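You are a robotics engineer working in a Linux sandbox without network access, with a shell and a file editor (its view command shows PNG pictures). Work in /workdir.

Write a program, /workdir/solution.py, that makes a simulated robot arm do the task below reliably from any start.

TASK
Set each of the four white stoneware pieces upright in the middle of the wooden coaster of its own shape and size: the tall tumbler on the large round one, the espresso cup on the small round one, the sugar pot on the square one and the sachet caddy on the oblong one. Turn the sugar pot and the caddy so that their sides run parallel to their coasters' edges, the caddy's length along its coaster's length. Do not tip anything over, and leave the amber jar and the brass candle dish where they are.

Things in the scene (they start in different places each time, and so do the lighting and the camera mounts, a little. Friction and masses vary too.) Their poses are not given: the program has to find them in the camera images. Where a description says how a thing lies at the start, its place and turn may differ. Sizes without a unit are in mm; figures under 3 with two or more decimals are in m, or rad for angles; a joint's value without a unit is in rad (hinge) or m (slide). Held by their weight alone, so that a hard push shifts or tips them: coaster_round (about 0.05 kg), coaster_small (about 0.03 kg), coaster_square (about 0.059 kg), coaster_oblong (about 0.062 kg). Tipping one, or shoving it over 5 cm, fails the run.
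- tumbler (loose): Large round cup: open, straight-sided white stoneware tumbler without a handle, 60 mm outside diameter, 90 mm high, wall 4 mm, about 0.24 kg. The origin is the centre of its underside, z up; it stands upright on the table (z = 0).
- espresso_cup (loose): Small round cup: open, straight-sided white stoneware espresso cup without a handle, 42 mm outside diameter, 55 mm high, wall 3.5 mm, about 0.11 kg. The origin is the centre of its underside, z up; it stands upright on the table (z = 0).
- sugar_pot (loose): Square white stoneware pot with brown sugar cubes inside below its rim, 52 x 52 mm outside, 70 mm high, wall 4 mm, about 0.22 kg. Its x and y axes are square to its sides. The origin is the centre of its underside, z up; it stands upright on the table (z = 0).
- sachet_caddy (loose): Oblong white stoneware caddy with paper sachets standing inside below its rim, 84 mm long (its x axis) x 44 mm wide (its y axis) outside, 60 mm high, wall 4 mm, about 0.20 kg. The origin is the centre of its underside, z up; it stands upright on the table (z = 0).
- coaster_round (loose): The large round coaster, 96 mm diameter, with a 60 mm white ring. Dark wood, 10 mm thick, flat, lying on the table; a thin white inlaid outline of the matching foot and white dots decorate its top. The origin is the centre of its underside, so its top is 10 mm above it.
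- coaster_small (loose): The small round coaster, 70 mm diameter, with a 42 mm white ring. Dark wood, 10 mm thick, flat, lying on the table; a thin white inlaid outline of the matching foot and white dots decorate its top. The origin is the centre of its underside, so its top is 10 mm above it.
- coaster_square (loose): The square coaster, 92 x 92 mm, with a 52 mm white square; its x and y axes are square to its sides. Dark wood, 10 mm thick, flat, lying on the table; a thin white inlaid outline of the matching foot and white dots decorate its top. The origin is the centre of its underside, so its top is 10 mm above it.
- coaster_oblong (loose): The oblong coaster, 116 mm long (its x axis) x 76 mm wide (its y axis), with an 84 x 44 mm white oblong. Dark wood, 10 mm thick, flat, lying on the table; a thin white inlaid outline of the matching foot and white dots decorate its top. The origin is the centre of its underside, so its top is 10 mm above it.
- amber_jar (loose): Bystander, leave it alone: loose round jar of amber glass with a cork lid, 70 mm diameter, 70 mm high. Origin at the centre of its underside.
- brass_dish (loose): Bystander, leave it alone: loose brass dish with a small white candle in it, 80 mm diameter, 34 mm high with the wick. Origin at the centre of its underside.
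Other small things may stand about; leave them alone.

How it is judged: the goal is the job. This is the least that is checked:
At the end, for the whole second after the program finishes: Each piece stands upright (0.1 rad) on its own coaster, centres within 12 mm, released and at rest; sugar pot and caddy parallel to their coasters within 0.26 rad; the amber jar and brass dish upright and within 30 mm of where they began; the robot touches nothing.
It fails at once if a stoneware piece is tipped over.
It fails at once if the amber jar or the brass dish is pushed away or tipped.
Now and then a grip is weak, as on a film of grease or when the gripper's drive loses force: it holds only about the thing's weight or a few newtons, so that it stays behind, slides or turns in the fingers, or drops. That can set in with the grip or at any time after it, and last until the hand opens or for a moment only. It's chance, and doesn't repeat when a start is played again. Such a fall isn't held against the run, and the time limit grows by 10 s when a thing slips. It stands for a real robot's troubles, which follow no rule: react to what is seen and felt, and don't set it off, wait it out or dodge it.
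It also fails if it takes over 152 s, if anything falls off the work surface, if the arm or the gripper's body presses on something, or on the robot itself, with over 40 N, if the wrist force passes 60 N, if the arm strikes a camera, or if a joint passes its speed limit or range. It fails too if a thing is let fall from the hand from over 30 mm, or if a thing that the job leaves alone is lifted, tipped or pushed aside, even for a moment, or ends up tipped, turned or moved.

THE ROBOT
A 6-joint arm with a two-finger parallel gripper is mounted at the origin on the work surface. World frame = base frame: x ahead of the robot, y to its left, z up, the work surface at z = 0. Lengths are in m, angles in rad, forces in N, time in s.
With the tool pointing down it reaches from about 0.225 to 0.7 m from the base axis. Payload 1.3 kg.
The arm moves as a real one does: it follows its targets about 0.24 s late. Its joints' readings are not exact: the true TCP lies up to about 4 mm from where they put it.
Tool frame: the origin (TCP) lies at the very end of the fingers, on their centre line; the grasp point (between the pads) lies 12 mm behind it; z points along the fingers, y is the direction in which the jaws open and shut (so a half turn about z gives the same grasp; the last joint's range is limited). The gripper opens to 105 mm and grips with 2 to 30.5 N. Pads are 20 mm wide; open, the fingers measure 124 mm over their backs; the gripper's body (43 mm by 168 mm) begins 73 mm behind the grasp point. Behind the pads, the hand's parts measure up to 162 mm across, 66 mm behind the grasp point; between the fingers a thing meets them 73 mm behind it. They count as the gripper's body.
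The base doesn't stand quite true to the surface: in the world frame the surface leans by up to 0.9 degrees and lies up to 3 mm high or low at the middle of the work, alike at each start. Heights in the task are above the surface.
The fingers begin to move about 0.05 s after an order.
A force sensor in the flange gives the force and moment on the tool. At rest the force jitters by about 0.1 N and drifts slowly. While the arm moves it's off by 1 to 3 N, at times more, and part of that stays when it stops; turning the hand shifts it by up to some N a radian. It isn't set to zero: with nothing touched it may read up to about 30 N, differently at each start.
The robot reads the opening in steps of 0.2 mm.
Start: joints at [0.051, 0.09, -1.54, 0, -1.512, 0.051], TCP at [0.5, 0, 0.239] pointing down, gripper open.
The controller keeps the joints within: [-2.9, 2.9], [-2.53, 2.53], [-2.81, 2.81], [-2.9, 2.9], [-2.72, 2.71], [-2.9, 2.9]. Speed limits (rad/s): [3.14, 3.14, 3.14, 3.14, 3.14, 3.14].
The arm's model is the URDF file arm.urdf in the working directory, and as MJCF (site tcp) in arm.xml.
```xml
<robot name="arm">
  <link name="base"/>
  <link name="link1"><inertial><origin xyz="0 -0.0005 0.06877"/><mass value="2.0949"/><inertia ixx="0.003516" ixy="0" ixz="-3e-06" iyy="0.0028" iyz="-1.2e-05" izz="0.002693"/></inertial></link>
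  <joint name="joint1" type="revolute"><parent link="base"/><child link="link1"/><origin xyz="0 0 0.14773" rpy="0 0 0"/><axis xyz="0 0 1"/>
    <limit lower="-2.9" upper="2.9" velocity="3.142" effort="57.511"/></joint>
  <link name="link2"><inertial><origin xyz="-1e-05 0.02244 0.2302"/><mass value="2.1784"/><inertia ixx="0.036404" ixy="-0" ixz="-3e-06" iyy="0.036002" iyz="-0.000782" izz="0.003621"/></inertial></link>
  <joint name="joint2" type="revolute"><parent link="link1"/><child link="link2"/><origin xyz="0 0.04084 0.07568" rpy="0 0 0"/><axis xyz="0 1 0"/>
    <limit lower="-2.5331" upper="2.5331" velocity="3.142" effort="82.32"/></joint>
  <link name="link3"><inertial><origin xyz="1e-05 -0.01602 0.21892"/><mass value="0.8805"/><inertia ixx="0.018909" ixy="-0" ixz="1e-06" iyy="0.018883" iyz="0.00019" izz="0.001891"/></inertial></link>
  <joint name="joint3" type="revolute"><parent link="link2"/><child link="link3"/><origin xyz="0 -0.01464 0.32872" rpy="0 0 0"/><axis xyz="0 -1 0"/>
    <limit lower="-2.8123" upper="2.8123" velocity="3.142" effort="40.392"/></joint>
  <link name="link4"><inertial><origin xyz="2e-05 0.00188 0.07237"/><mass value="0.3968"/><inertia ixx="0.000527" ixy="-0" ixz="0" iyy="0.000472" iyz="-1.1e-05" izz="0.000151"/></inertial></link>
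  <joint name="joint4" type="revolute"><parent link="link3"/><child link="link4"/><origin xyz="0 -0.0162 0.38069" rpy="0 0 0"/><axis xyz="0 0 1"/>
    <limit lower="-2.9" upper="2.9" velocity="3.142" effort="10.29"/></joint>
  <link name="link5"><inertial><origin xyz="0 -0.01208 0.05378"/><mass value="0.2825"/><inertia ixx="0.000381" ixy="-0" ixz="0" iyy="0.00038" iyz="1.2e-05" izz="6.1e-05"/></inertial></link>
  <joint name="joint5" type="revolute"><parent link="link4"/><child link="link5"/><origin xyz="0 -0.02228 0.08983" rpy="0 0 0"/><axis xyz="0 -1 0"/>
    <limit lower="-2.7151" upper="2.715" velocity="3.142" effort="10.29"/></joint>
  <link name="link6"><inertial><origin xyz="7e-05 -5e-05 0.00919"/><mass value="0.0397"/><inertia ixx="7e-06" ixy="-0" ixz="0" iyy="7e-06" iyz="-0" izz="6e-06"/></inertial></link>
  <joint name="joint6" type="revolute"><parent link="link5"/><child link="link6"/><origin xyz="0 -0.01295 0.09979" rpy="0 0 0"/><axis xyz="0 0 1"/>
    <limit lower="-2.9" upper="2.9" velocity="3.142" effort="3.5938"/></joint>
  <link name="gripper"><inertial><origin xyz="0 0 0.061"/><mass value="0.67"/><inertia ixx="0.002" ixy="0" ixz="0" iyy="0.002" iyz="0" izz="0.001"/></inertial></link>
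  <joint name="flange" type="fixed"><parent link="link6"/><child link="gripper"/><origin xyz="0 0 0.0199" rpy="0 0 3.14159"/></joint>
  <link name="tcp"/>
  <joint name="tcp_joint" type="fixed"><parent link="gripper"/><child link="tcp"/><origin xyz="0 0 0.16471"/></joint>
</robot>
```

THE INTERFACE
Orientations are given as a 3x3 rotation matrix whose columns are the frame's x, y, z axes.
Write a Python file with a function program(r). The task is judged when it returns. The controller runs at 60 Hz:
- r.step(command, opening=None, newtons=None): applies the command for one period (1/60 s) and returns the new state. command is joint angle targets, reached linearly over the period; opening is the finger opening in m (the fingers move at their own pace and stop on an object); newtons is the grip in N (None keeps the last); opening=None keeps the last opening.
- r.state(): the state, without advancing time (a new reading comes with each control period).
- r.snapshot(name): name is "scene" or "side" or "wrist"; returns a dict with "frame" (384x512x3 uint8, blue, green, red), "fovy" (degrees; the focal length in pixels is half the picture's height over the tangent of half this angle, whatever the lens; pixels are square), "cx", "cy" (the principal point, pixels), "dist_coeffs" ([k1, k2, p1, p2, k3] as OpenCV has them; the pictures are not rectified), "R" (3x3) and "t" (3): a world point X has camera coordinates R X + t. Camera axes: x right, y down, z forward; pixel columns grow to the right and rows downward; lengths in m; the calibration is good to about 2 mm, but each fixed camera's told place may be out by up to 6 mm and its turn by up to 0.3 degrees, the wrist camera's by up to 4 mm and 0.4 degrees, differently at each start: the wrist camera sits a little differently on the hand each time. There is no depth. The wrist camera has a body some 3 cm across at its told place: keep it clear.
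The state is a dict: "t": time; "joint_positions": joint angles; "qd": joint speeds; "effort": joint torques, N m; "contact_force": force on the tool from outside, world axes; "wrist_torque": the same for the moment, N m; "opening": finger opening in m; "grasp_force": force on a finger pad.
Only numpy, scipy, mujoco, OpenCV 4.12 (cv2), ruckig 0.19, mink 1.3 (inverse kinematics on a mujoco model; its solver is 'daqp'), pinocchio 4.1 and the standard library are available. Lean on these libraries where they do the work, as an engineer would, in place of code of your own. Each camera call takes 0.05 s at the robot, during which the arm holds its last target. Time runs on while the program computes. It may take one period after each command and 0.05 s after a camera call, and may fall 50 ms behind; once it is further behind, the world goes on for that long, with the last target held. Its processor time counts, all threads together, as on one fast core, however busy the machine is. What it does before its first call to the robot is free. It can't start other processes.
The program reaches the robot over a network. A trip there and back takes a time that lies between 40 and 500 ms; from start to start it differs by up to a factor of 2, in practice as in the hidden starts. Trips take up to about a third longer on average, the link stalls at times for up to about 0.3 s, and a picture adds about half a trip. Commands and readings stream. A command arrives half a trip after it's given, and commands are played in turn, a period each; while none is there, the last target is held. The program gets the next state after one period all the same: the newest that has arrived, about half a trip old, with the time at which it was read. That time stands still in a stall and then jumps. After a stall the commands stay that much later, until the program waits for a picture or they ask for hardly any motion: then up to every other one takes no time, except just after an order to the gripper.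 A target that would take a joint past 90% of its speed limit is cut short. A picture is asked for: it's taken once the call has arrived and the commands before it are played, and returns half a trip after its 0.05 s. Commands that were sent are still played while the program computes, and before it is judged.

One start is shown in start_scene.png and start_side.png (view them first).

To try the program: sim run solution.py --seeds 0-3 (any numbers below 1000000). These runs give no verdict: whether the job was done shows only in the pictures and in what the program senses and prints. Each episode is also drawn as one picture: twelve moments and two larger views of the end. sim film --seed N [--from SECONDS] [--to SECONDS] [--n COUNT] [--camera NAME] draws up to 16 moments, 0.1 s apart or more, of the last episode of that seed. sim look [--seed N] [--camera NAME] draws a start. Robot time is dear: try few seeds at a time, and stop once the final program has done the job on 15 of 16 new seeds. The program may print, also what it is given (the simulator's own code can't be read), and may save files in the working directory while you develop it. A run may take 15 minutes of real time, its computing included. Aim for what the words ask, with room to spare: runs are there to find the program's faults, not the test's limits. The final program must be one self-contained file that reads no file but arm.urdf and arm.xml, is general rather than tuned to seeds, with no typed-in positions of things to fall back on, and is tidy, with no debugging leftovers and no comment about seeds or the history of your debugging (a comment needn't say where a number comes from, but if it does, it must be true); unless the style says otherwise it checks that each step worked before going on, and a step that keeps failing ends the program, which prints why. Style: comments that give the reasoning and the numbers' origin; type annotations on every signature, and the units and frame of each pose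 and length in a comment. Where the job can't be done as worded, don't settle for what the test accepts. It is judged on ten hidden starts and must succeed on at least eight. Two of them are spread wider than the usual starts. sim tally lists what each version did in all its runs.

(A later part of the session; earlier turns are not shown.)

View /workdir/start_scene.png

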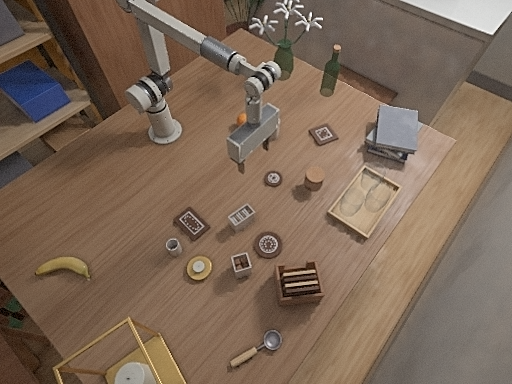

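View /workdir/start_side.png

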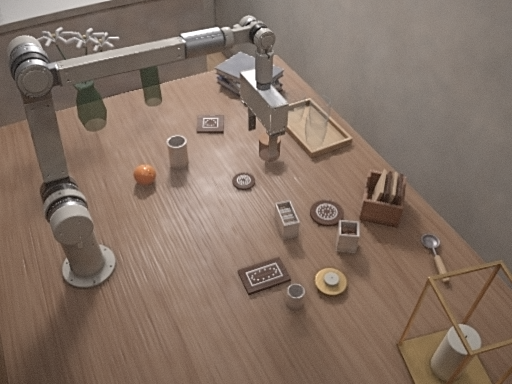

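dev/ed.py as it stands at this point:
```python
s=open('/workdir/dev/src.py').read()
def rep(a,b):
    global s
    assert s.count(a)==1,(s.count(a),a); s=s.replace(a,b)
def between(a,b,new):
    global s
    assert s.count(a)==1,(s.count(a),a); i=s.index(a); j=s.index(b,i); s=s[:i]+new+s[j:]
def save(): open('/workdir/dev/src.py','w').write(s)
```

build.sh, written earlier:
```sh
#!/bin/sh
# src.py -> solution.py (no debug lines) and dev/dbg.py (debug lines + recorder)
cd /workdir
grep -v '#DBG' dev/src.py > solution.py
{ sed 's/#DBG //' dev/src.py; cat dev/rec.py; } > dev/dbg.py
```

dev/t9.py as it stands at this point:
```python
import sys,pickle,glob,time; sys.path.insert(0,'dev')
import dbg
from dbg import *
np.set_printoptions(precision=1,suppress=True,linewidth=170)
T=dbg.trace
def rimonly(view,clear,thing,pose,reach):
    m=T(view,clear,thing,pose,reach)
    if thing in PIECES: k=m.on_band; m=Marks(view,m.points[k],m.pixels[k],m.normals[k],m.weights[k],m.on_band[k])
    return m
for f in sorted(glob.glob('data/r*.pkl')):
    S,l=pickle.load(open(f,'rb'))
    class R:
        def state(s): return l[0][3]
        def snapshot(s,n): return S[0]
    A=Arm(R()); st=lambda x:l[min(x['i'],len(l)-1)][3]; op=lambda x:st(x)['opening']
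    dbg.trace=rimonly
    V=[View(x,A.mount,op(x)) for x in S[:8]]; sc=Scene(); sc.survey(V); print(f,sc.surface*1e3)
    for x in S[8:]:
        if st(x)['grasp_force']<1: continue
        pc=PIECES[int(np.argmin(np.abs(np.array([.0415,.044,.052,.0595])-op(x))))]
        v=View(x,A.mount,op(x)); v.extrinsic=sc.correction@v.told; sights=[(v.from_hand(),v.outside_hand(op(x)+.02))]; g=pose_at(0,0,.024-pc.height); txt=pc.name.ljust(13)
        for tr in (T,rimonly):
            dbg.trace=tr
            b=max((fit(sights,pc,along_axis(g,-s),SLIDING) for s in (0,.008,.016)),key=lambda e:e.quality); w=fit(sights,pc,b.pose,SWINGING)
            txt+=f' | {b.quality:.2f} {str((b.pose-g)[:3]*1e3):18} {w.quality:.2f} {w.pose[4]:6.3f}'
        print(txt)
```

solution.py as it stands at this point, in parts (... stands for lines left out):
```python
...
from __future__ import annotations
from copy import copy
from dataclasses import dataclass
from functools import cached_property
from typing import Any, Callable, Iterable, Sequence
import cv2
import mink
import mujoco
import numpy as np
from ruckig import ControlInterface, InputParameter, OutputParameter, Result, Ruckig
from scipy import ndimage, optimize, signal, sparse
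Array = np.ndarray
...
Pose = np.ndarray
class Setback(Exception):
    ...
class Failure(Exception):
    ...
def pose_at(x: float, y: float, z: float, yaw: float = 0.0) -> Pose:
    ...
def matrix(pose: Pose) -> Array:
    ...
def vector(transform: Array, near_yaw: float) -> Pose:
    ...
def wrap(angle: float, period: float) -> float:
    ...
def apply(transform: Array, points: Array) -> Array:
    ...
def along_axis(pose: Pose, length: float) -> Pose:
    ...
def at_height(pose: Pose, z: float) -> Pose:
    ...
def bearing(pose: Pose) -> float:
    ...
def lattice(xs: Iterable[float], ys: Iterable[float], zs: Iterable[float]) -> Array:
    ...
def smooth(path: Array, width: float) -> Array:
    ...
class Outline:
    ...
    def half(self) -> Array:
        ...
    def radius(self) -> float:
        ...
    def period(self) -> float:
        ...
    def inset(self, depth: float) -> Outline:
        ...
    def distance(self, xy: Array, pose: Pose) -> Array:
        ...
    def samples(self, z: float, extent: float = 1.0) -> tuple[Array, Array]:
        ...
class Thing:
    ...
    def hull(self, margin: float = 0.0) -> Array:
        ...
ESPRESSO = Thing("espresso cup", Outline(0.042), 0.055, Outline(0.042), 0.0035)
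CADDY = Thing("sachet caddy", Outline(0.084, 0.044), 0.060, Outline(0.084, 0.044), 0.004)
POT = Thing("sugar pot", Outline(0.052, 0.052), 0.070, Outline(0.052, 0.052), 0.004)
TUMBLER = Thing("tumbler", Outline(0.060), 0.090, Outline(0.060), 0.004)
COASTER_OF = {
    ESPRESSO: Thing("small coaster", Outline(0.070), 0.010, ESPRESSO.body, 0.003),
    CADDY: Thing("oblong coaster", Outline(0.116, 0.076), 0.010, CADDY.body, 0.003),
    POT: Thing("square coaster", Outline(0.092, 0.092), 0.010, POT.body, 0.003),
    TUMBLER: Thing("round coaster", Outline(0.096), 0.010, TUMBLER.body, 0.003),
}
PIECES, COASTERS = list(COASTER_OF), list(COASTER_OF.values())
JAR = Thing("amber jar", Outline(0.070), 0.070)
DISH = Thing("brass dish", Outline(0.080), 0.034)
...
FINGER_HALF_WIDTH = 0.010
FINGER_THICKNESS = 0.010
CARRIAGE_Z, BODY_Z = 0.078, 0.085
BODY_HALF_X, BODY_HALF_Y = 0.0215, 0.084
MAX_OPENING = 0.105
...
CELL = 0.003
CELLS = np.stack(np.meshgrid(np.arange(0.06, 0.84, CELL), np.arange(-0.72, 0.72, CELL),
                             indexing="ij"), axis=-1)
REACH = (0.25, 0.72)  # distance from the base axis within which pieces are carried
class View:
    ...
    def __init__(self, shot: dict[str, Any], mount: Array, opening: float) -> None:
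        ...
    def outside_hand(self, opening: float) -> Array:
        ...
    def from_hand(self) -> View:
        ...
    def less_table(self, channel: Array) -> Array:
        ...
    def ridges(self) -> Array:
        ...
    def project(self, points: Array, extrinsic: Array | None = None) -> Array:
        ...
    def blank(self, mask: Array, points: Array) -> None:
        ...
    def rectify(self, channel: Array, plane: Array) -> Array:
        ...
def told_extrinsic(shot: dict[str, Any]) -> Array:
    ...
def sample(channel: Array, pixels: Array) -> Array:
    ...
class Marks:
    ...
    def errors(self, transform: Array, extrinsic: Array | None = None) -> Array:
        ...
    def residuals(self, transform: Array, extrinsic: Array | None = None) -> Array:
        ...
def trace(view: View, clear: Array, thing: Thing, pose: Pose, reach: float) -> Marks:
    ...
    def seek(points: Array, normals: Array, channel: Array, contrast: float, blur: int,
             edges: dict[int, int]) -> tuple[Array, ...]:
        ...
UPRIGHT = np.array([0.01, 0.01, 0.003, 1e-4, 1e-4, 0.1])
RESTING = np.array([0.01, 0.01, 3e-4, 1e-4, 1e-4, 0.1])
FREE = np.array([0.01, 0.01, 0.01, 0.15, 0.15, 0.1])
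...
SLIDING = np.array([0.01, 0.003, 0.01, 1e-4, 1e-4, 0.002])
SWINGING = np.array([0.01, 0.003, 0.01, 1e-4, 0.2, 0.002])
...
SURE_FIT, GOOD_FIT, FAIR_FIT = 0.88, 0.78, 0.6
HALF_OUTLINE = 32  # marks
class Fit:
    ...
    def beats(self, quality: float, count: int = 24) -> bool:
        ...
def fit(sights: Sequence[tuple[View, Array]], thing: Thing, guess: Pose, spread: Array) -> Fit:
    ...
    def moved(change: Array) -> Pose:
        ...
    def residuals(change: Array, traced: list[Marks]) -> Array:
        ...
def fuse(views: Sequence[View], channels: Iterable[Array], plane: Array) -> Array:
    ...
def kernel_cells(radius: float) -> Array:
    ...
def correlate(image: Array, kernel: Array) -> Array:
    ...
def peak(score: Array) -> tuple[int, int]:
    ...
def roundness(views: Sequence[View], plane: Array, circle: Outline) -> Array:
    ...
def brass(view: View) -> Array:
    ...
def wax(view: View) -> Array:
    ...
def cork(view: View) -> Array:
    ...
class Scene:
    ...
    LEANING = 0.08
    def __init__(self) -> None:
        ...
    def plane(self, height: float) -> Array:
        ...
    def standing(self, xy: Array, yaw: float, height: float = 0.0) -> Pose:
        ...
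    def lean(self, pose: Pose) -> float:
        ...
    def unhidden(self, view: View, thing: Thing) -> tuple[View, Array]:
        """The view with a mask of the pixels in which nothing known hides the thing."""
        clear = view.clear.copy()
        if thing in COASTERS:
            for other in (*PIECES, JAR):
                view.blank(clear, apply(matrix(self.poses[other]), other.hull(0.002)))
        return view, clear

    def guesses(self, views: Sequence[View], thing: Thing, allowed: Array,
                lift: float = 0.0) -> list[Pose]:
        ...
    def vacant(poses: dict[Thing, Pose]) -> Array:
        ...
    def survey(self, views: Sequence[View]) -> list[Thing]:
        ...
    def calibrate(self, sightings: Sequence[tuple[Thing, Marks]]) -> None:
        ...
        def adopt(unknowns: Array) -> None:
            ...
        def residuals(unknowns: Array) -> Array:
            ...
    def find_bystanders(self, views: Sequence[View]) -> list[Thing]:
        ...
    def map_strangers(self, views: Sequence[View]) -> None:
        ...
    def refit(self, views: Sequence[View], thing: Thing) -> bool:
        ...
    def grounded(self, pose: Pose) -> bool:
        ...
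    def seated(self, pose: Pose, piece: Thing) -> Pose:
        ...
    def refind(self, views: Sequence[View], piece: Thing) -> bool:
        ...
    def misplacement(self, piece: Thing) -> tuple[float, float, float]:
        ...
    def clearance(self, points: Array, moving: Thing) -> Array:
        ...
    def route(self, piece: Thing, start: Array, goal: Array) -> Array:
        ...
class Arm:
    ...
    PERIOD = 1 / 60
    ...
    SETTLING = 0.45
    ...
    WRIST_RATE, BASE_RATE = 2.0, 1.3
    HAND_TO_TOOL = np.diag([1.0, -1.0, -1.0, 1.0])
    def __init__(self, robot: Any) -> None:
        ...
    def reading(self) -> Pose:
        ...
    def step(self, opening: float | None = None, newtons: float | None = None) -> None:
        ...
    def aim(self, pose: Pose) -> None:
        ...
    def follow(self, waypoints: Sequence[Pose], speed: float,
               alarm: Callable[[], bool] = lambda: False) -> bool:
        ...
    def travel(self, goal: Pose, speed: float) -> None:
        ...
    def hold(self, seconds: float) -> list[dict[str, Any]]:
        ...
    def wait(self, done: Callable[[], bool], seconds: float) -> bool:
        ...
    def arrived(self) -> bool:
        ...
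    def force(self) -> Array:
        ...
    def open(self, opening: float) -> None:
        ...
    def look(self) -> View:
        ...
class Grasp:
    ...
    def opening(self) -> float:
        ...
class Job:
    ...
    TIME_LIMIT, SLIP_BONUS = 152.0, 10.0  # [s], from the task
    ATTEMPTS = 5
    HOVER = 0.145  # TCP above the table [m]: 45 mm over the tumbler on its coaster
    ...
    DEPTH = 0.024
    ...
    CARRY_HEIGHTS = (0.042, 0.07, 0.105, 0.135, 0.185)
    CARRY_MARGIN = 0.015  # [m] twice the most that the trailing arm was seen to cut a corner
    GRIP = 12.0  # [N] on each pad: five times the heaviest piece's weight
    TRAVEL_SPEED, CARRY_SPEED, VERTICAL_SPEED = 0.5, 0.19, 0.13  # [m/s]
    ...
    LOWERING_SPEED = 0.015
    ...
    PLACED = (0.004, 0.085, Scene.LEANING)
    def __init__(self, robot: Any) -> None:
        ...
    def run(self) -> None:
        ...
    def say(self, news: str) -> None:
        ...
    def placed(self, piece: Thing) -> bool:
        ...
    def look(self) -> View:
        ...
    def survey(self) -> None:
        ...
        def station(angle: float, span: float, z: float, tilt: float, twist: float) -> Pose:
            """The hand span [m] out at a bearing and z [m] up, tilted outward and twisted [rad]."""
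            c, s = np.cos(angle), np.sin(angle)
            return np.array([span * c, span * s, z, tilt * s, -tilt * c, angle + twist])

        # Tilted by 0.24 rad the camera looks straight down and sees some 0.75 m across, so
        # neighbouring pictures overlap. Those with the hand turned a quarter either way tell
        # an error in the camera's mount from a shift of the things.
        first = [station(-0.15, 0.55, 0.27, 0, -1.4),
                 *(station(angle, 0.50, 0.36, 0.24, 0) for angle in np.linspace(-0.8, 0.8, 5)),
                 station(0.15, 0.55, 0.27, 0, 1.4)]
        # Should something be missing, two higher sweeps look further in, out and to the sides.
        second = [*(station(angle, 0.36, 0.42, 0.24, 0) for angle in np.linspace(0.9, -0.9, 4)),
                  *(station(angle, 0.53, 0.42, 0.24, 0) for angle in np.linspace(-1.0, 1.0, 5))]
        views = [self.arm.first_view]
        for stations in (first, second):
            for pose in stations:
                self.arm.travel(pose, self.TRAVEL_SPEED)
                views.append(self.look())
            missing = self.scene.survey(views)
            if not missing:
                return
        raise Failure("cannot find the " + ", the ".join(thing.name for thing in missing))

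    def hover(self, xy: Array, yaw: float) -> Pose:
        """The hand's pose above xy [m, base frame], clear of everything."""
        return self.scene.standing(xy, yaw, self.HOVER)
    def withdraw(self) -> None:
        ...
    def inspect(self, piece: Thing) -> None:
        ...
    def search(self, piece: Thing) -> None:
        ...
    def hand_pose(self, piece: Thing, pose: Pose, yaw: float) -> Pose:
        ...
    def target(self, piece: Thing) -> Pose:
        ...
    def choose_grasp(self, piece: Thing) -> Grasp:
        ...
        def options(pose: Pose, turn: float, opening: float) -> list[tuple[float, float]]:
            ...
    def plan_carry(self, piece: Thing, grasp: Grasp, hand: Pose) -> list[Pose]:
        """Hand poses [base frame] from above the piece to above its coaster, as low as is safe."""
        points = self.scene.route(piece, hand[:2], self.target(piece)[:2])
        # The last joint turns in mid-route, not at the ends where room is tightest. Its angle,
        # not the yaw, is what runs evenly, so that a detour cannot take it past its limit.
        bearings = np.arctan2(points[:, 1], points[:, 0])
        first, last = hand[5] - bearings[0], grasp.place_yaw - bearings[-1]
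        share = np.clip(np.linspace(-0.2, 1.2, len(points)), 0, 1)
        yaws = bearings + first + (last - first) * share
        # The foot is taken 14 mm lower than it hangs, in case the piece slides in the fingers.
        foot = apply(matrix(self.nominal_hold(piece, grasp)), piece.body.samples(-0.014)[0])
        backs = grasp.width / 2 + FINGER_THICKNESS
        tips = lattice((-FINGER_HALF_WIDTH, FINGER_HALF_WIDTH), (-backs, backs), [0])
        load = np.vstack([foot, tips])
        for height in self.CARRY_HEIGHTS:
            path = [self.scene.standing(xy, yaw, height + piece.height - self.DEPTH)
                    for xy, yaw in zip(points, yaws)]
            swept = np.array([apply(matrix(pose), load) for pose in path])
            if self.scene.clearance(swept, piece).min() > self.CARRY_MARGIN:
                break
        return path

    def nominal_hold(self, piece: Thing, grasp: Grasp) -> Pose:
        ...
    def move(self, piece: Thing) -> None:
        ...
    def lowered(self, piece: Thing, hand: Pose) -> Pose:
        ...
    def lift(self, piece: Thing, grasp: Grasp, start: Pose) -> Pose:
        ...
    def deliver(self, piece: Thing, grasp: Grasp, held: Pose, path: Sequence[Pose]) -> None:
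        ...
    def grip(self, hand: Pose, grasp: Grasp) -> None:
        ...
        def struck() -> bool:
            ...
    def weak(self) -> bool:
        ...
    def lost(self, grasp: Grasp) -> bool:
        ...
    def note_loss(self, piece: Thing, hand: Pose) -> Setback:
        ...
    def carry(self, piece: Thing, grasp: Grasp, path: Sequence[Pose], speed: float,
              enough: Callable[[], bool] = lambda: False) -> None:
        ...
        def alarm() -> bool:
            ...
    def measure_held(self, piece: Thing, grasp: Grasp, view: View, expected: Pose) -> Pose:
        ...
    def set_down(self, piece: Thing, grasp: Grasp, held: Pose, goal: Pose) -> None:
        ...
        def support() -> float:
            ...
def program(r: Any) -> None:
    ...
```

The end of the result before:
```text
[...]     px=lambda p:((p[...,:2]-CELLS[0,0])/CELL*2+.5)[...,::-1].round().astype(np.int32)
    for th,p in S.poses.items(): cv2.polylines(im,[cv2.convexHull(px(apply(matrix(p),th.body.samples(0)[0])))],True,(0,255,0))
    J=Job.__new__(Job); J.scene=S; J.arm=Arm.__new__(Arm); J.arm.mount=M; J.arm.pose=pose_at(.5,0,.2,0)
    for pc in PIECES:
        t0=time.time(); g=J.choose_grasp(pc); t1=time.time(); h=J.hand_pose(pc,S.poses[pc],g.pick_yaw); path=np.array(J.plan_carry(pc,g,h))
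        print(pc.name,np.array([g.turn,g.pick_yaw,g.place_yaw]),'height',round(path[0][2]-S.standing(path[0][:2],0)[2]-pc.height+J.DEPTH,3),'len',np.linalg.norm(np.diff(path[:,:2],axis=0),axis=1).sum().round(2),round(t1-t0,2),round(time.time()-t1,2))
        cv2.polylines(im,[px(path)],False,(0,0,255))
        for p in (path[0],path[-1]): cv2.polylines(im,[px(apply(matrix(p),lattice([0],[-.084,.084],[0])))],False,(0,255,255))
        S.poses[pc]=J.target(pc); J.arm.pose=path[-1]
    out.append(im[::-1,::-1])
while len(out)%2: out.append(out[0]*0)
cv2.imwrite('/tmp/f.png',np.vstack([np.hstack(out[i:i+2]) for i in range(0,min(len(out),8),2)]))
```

```bash
cd /workdir && python dev/t4.py 'data/r*.pkl' | grep height | awk '{for(i=1;i<=NF;i++) if($i=="height") print $(i+1)}' | sort | uniq -c
python - <<'E'
import sys; sys.path.insert(0,'dev')
from ed import *
rep('''            for other in (*PIECES, JAR):
                view.blank(clear, apply(matrix(self.poses[other]), other.hull(0.002)))
''','''            for other, pose in self.poses.items():
                if other in (*PIECES, JAR):
                    view.blank(clear, apply(matrix(pose), other.hull(0.002)))
''')
rep('''            if not missing:
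                return
        raise Failure("cannot find the " + ", the ".join(thing.name for thing in missing))
''','''            if not missing:
                return
            self.say("not seen so far: " + ", ".join(thing.name for thing in missing))
        # The job can do without the jar and the dish: all but bare table is avoided anyway.
        if not set(missing) <= {JAR, DISH}:
            raise Failure("cannot find the " + ", the ".join(thing.name for thing in missing))
''')
rep('''        load = np.vstack([foot, tips])
''','''        load = np.vstack([foot, tips])
        # The arm is slow and true at the route's ends, so half the margin will do there.
        to_end = np.linalg.norm(points[:, None] - points[[0, -1]], axis=-1).min(axis=1)
        margins = self.CARRY_MARGIN * np.interp(to_end, (0, 0.04), (0.5, 1))
''')
rep('''            if self.scene.clearance(swept, piece).min() > self.CARRY_MARGIN:
''','''            if np.all(self.scene.clearance(swept, piece).min(axis=1) > margins):
''')
save()
E
sh dev/build.sh; awk 'length>100' solution.py; echo after; python dev/t4.py 'data/r*.pkl' | grep height | awk '{for(i=1;i<=NF;i++) if($i=="height") print $(i+1)}' | sort | uniq -c; cat dev/rec.py; ls dev
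```

```text
     64 0.042
after
     64 0.042

import pickle as _pk, time as _tm
_program = program
class _Rec:
    def __init__(s, r): s.r=r; s.log=[]; s.shots=[]
    def state(s): return s.r.state()
    def step(s, c, opening=None, newtons=None):
        st=s.r.step(c, opening=opening, newtons=newtons); s.log.append((np.array(c),opening,newtons,st)); return st
    def snapshot(s, n):
        x=s.r.snapshot(n); x['i']=len(s.log); x['name']=n; s.shots.append(x); return x
def program(r):
    R=_Rec(r); import uuid; name=f"data/r{int(_tm.time())%1000000}{uuid.uuid4().hex[:3]}.pkl"; print(name)
    try: _program(R)
    finally: _pk.dump((R.shots,R.log),open(name,'wb'))
build.sh
collect.py
collect2.py
dbg.py
ed.py
inj1.py
inj2.py
inj3.py
inject.py
mk.sh
ortho.py
p1.py
probe.py
rec.py
shots.py
show.py
src.py
t1.py
t10.py
t11.py
t2.py
t3.py
t4.py
t5.py
t6.py
t7.py
t8.py
t9.py
z.py
```

```bash
cd /workdir && cat > dev/t12.py <<'E'
import sys,pickle,glob,io,contextlib; sys.path.insert(0,'dev')
from dbg import *
M=np.eye(4); M[:3,:3]=[[0.001,-0.9588,-0.2841],[1,0.0008,0.0008],[-0.0006,-0.2841,0.9588]]; M[:3,3]=[0.0754,0.0191,-0.146]; M=np.linalg.inv(M)@Arm.HAND_TO_TOOL
seen=set()
for f in sorted(glob.glob('data/r*.pkl')):
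    S,l=pickle.load(open(f,'rb')); V=[View(x,M,0.105) for x in S[:8]]; sc=Scene()
    with contextlib.redirect_stdout(io.StringIO()): sc.survey(V)
    key=tuple(np.round(sc.poses[POT][:2],2))
    if key in seen: continue
    seen.add(key)
    true={t:sc.poses.pop(t) for t in (JAR,DISH)}
    sc.map_strangers(V)
    txt=f
    for t,p in true.items():
        d=ndimage.map_coordinates(sc.stranger_distance,((apply(matrix(p),t.body.samples(0)[0])[:,:2]-CELLS[0,0])/CELL).T,order=1)
        txt+=f' {t.name}: worst {d.max()*1000:.0f} med {np.median(d)*1000:.0f}'
    J=Job.__new__(Job); J.scene=sc; J.arm=Arm.__new__(Arm); J.arm.mount=M; J.arm.pose=pose_at(.5,0,.2,0)
    res=[]
    for pc in PIECES:
        g=J.choose_grasp(pc); h=J.hand_pose(pc,sc.poses[pc],g.pick_yaw); path=np.array(J.plan_carry(pc,g,h))
        gap=min(t.body.distance(path[:,:2],p).min() for t,p in true.items())-pc.body.radius
        res.append((round(path[0][2]-sc.standing(path[0][:2],0)[2]-pc.height+J.DEPTH,3).item(),round(gap*1000)))
        sc.poses[pc]=J.target(pc); J.arm.pose=path[-1]
    sc.unhidden(V[0],COASTERS[0])
    print(txt,res)
E
python dev/t12.py
```

```text
data/r17041890.pkl amber jar: worst 200 med 168 brass dish: worst 4 med 1 [(0.042, 47), (0.042, -75), (0.042, 83), (0.042, 67)]
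data/r17042241.pkl amber jar: worst 173 med 147 brass dish: worst 4 med 0 [(0.042, 226), (0.042, 209), (0.042, 12), (0.042, 34)]
data/r17669522.pkl amber jar: worst 116 med 86 brass dish: worst 3 med 0 [(0.042, 159), (0.042, 28), (0.042, 314), (0.042, 205)]
data/r17669524.pkl amber jar: worst 127 med 97 brass dish: worst 2 med 0 [(0.042, -28), (0.042, -66), (0.042, -14), (0.042, 34)]
data/r2179160d0.pkl amber jar: worst 43 med 21 brass dish: worst 2 med 0 [(0.042, 80), (0.042, 224), (0.042, 129), (0.042, 61)]
data/r217916477.pkl amber jar: worst 18 med 2 brass dish: worst 2 med 0 [(0.042, 168), (0.042, 89), (0.042, 32), (0.042, 65)]
data/r217916526.pkl amber jar: worst 150 med 121 brass dish: worst 2 med 0 [(0.042, 242), (0.042, 327), (0.042, 130), (0.042, 470)]
data/r217916eea.pkl amber jar: worst 36 med 12 brass dish: worst 1 med 0 [(0.042, 81), (0.042, 20), (0.042, 107), (0.042, 35)]
data/r218118289.pkl amber jar: worst 17 med 7 brass dish: worst 4 med 0 [(0.042, 38), (0.042, 76), (0.042, 21), (0.042, 76)]
data/r218118b5f.pkl amber jar: worst 194 med 163 brass dish: worst 3 med 0 [(0.042, 50), (0.042, 173), (0.042, -51), (0.042, 70)]
data/r218721344.pkl amber jar: worst 61 med 41 brass dish: worst 4 med 0 [(0.042, 316), (0.042, 76), (0.042, 162), (0.042, 50)]
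data/r21872149d.pkl amber jar: worst 59 med 30 brass dish: worst 4 med 0 [(0.042, 85), (0.042, 46), (0.042, 133), (0.042, 62)]
data/r2187217b1.pkl amber jar: worst 130 med 101 brass dish: worst 2 med 0 [(0.042, 163), (0.042, 7), (0.042, 174), (0.042, 47)]
data/r218721ec9.pkl amber jar: worst 176 med 143 brass dish: worst 9 med 1 [(0.042, 154), (0.042, 49), (0.042, 121), (0.042, 13)]
data/r218920ebc.pkl amber jar: worst 109 med 80 brass dish: worst 2 med 0 [(0.042, 235), (0.042, 25), (0.042, 438), (0.042, 234)]
```

```bash
cd /workdir && python - <<'E'
import sys; sys.path.insert(0,'dev')
from ed import *
rep('''        # The job can do without the jar and the dish: all but bare table is avoided anyway.
''','''        # The job can go on without a bystander: a missed dish is on the map as a stranger, and
        # for a missed jar the pieces are carried high.
''')
rep('''        for height in self.CARRY_HEIGHTS:
''','''        # Amber and cork pass for bare table, so a jar that was not found may stand anywhere.
        least = 0.0 if JAR in self.scene.poses else JAR.height + 2 * self.CARRY_MARGIN
        for height in (height for height in self.CARRY_HEIGHTS if height > least):
''')
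save()
E
sh dev/build.sh; awk 'length>100' solution.py; python dev/t12.py | sed 's/amber.*med [0-9]* \[/[/' | head -5
{ cat solution.py; cat <<'E'


def cork(view):
    return np.zeros(view.size, np.float32)
E
} > dev/inj4.py
sim run dev/inj4.py --seeds 2
```

```text
data/r17041890.pkl [(0.105, 47), (0.105, -75), (0.105, 83), (0.105, 67)]
data/r17042241.pkl [(0.105, 226), (0.105, 209), (0.105, 12), (0.105, 34)]
data/r17669522.pkl [(0.105, 159), (0.105, 28), (0.105, 314), (0.105, 205)]
data/r17669524.pkl [(0.105, -28), (0.105, -66), (0.105, -14), (0.105, 34)]
data/r2179160d0.pkl [(0.105, 80), (0.105, 224), (0.105, 129), (0.105, 61)]
seed 2: ran (112.88 s, 2.71 s of it while the program computed)
  peaks (forces smoothed over 0.04 s; joint_speed as a share of its limit): {'wrist_N': 6.82, 'joint_speed': 0.63}
  printed:
     14.1 s: not seen so far: amber jar
     32.6 s: not seen so far: amber jar
     54.5 s: the espresso cup stands 1.7 mm and 0.000 rad from its place
     72.5 s: the sachet caddy stands 0.4 mm and 0.002 rad from its place
     91.6 s: the sugar pot stands 0.8 mm and 0.011 rad from its place
    111.3 s: the tumbler stands 0.5 mm and 0.000 rad from its place
    All four pieces stand on their coasters.
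seed 2 drawn, picture: /workdir/pics/film_43_2.png
1 run
```

View /workdir/pics/film_43_2.png

```bash
cd /workdir && python - <<'E'
import ast
t=ast.parse(open('solution.py').read())
for n in ast.walk(t):
    if isinstance(n,ast.FunctionDef):
        if n.returns is None or any(a.annotation is None and a.arg not in('self','cls') for a in n.args.args): print('unannotated',n.name)
E
grep -n -i -E 'dbg|seed|pickle|todo:' solution.py; awk 'length>100' solution.py; md5sum solution.py
```

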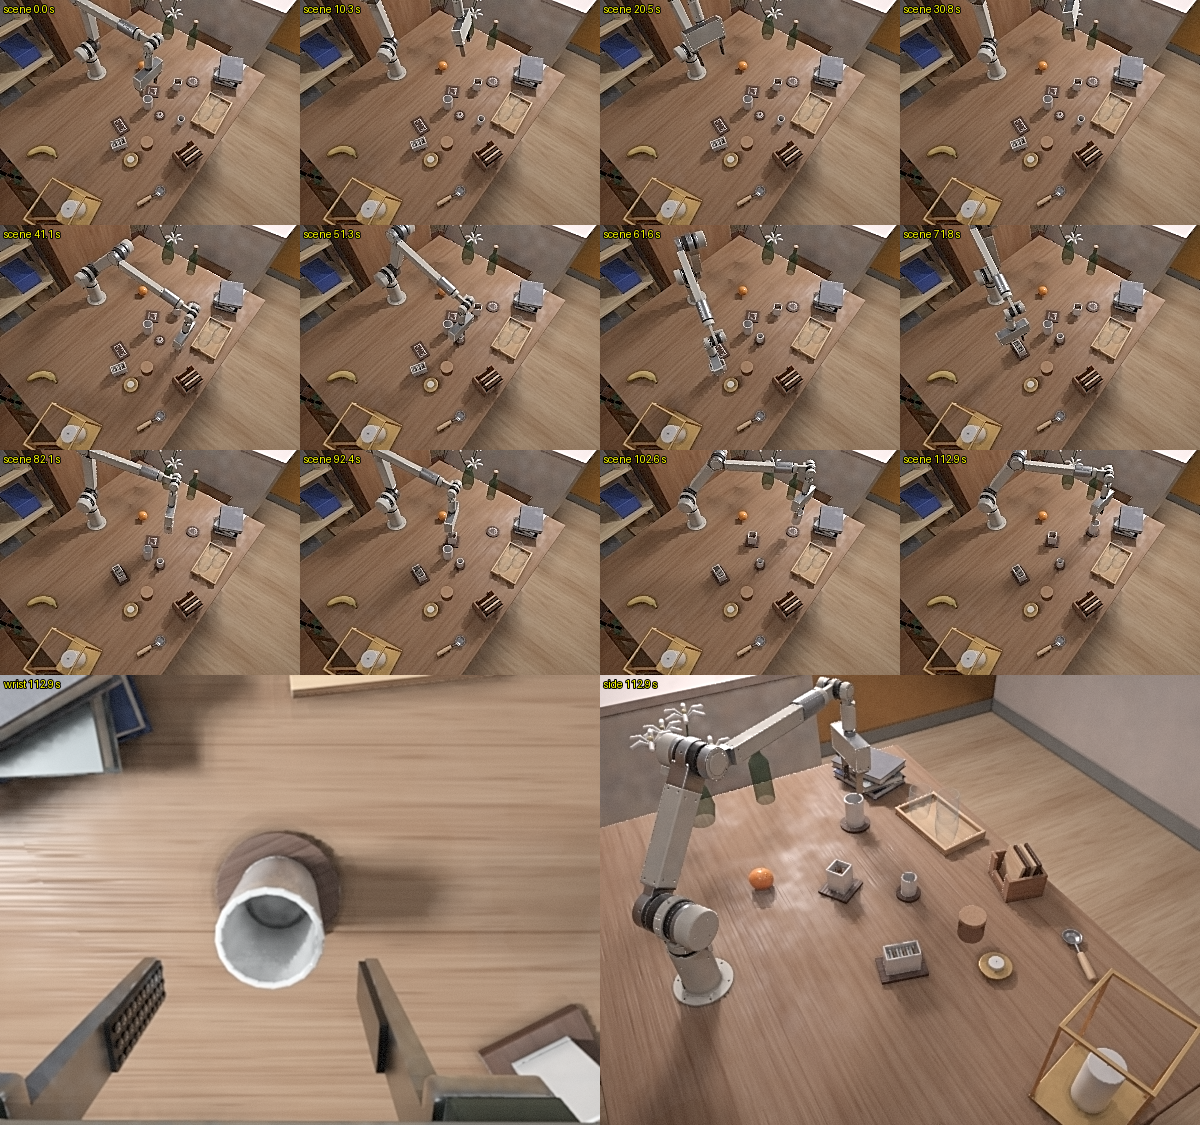

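```text
de8b977b3021f743c0e999fe79fafa9e  solution.py
```

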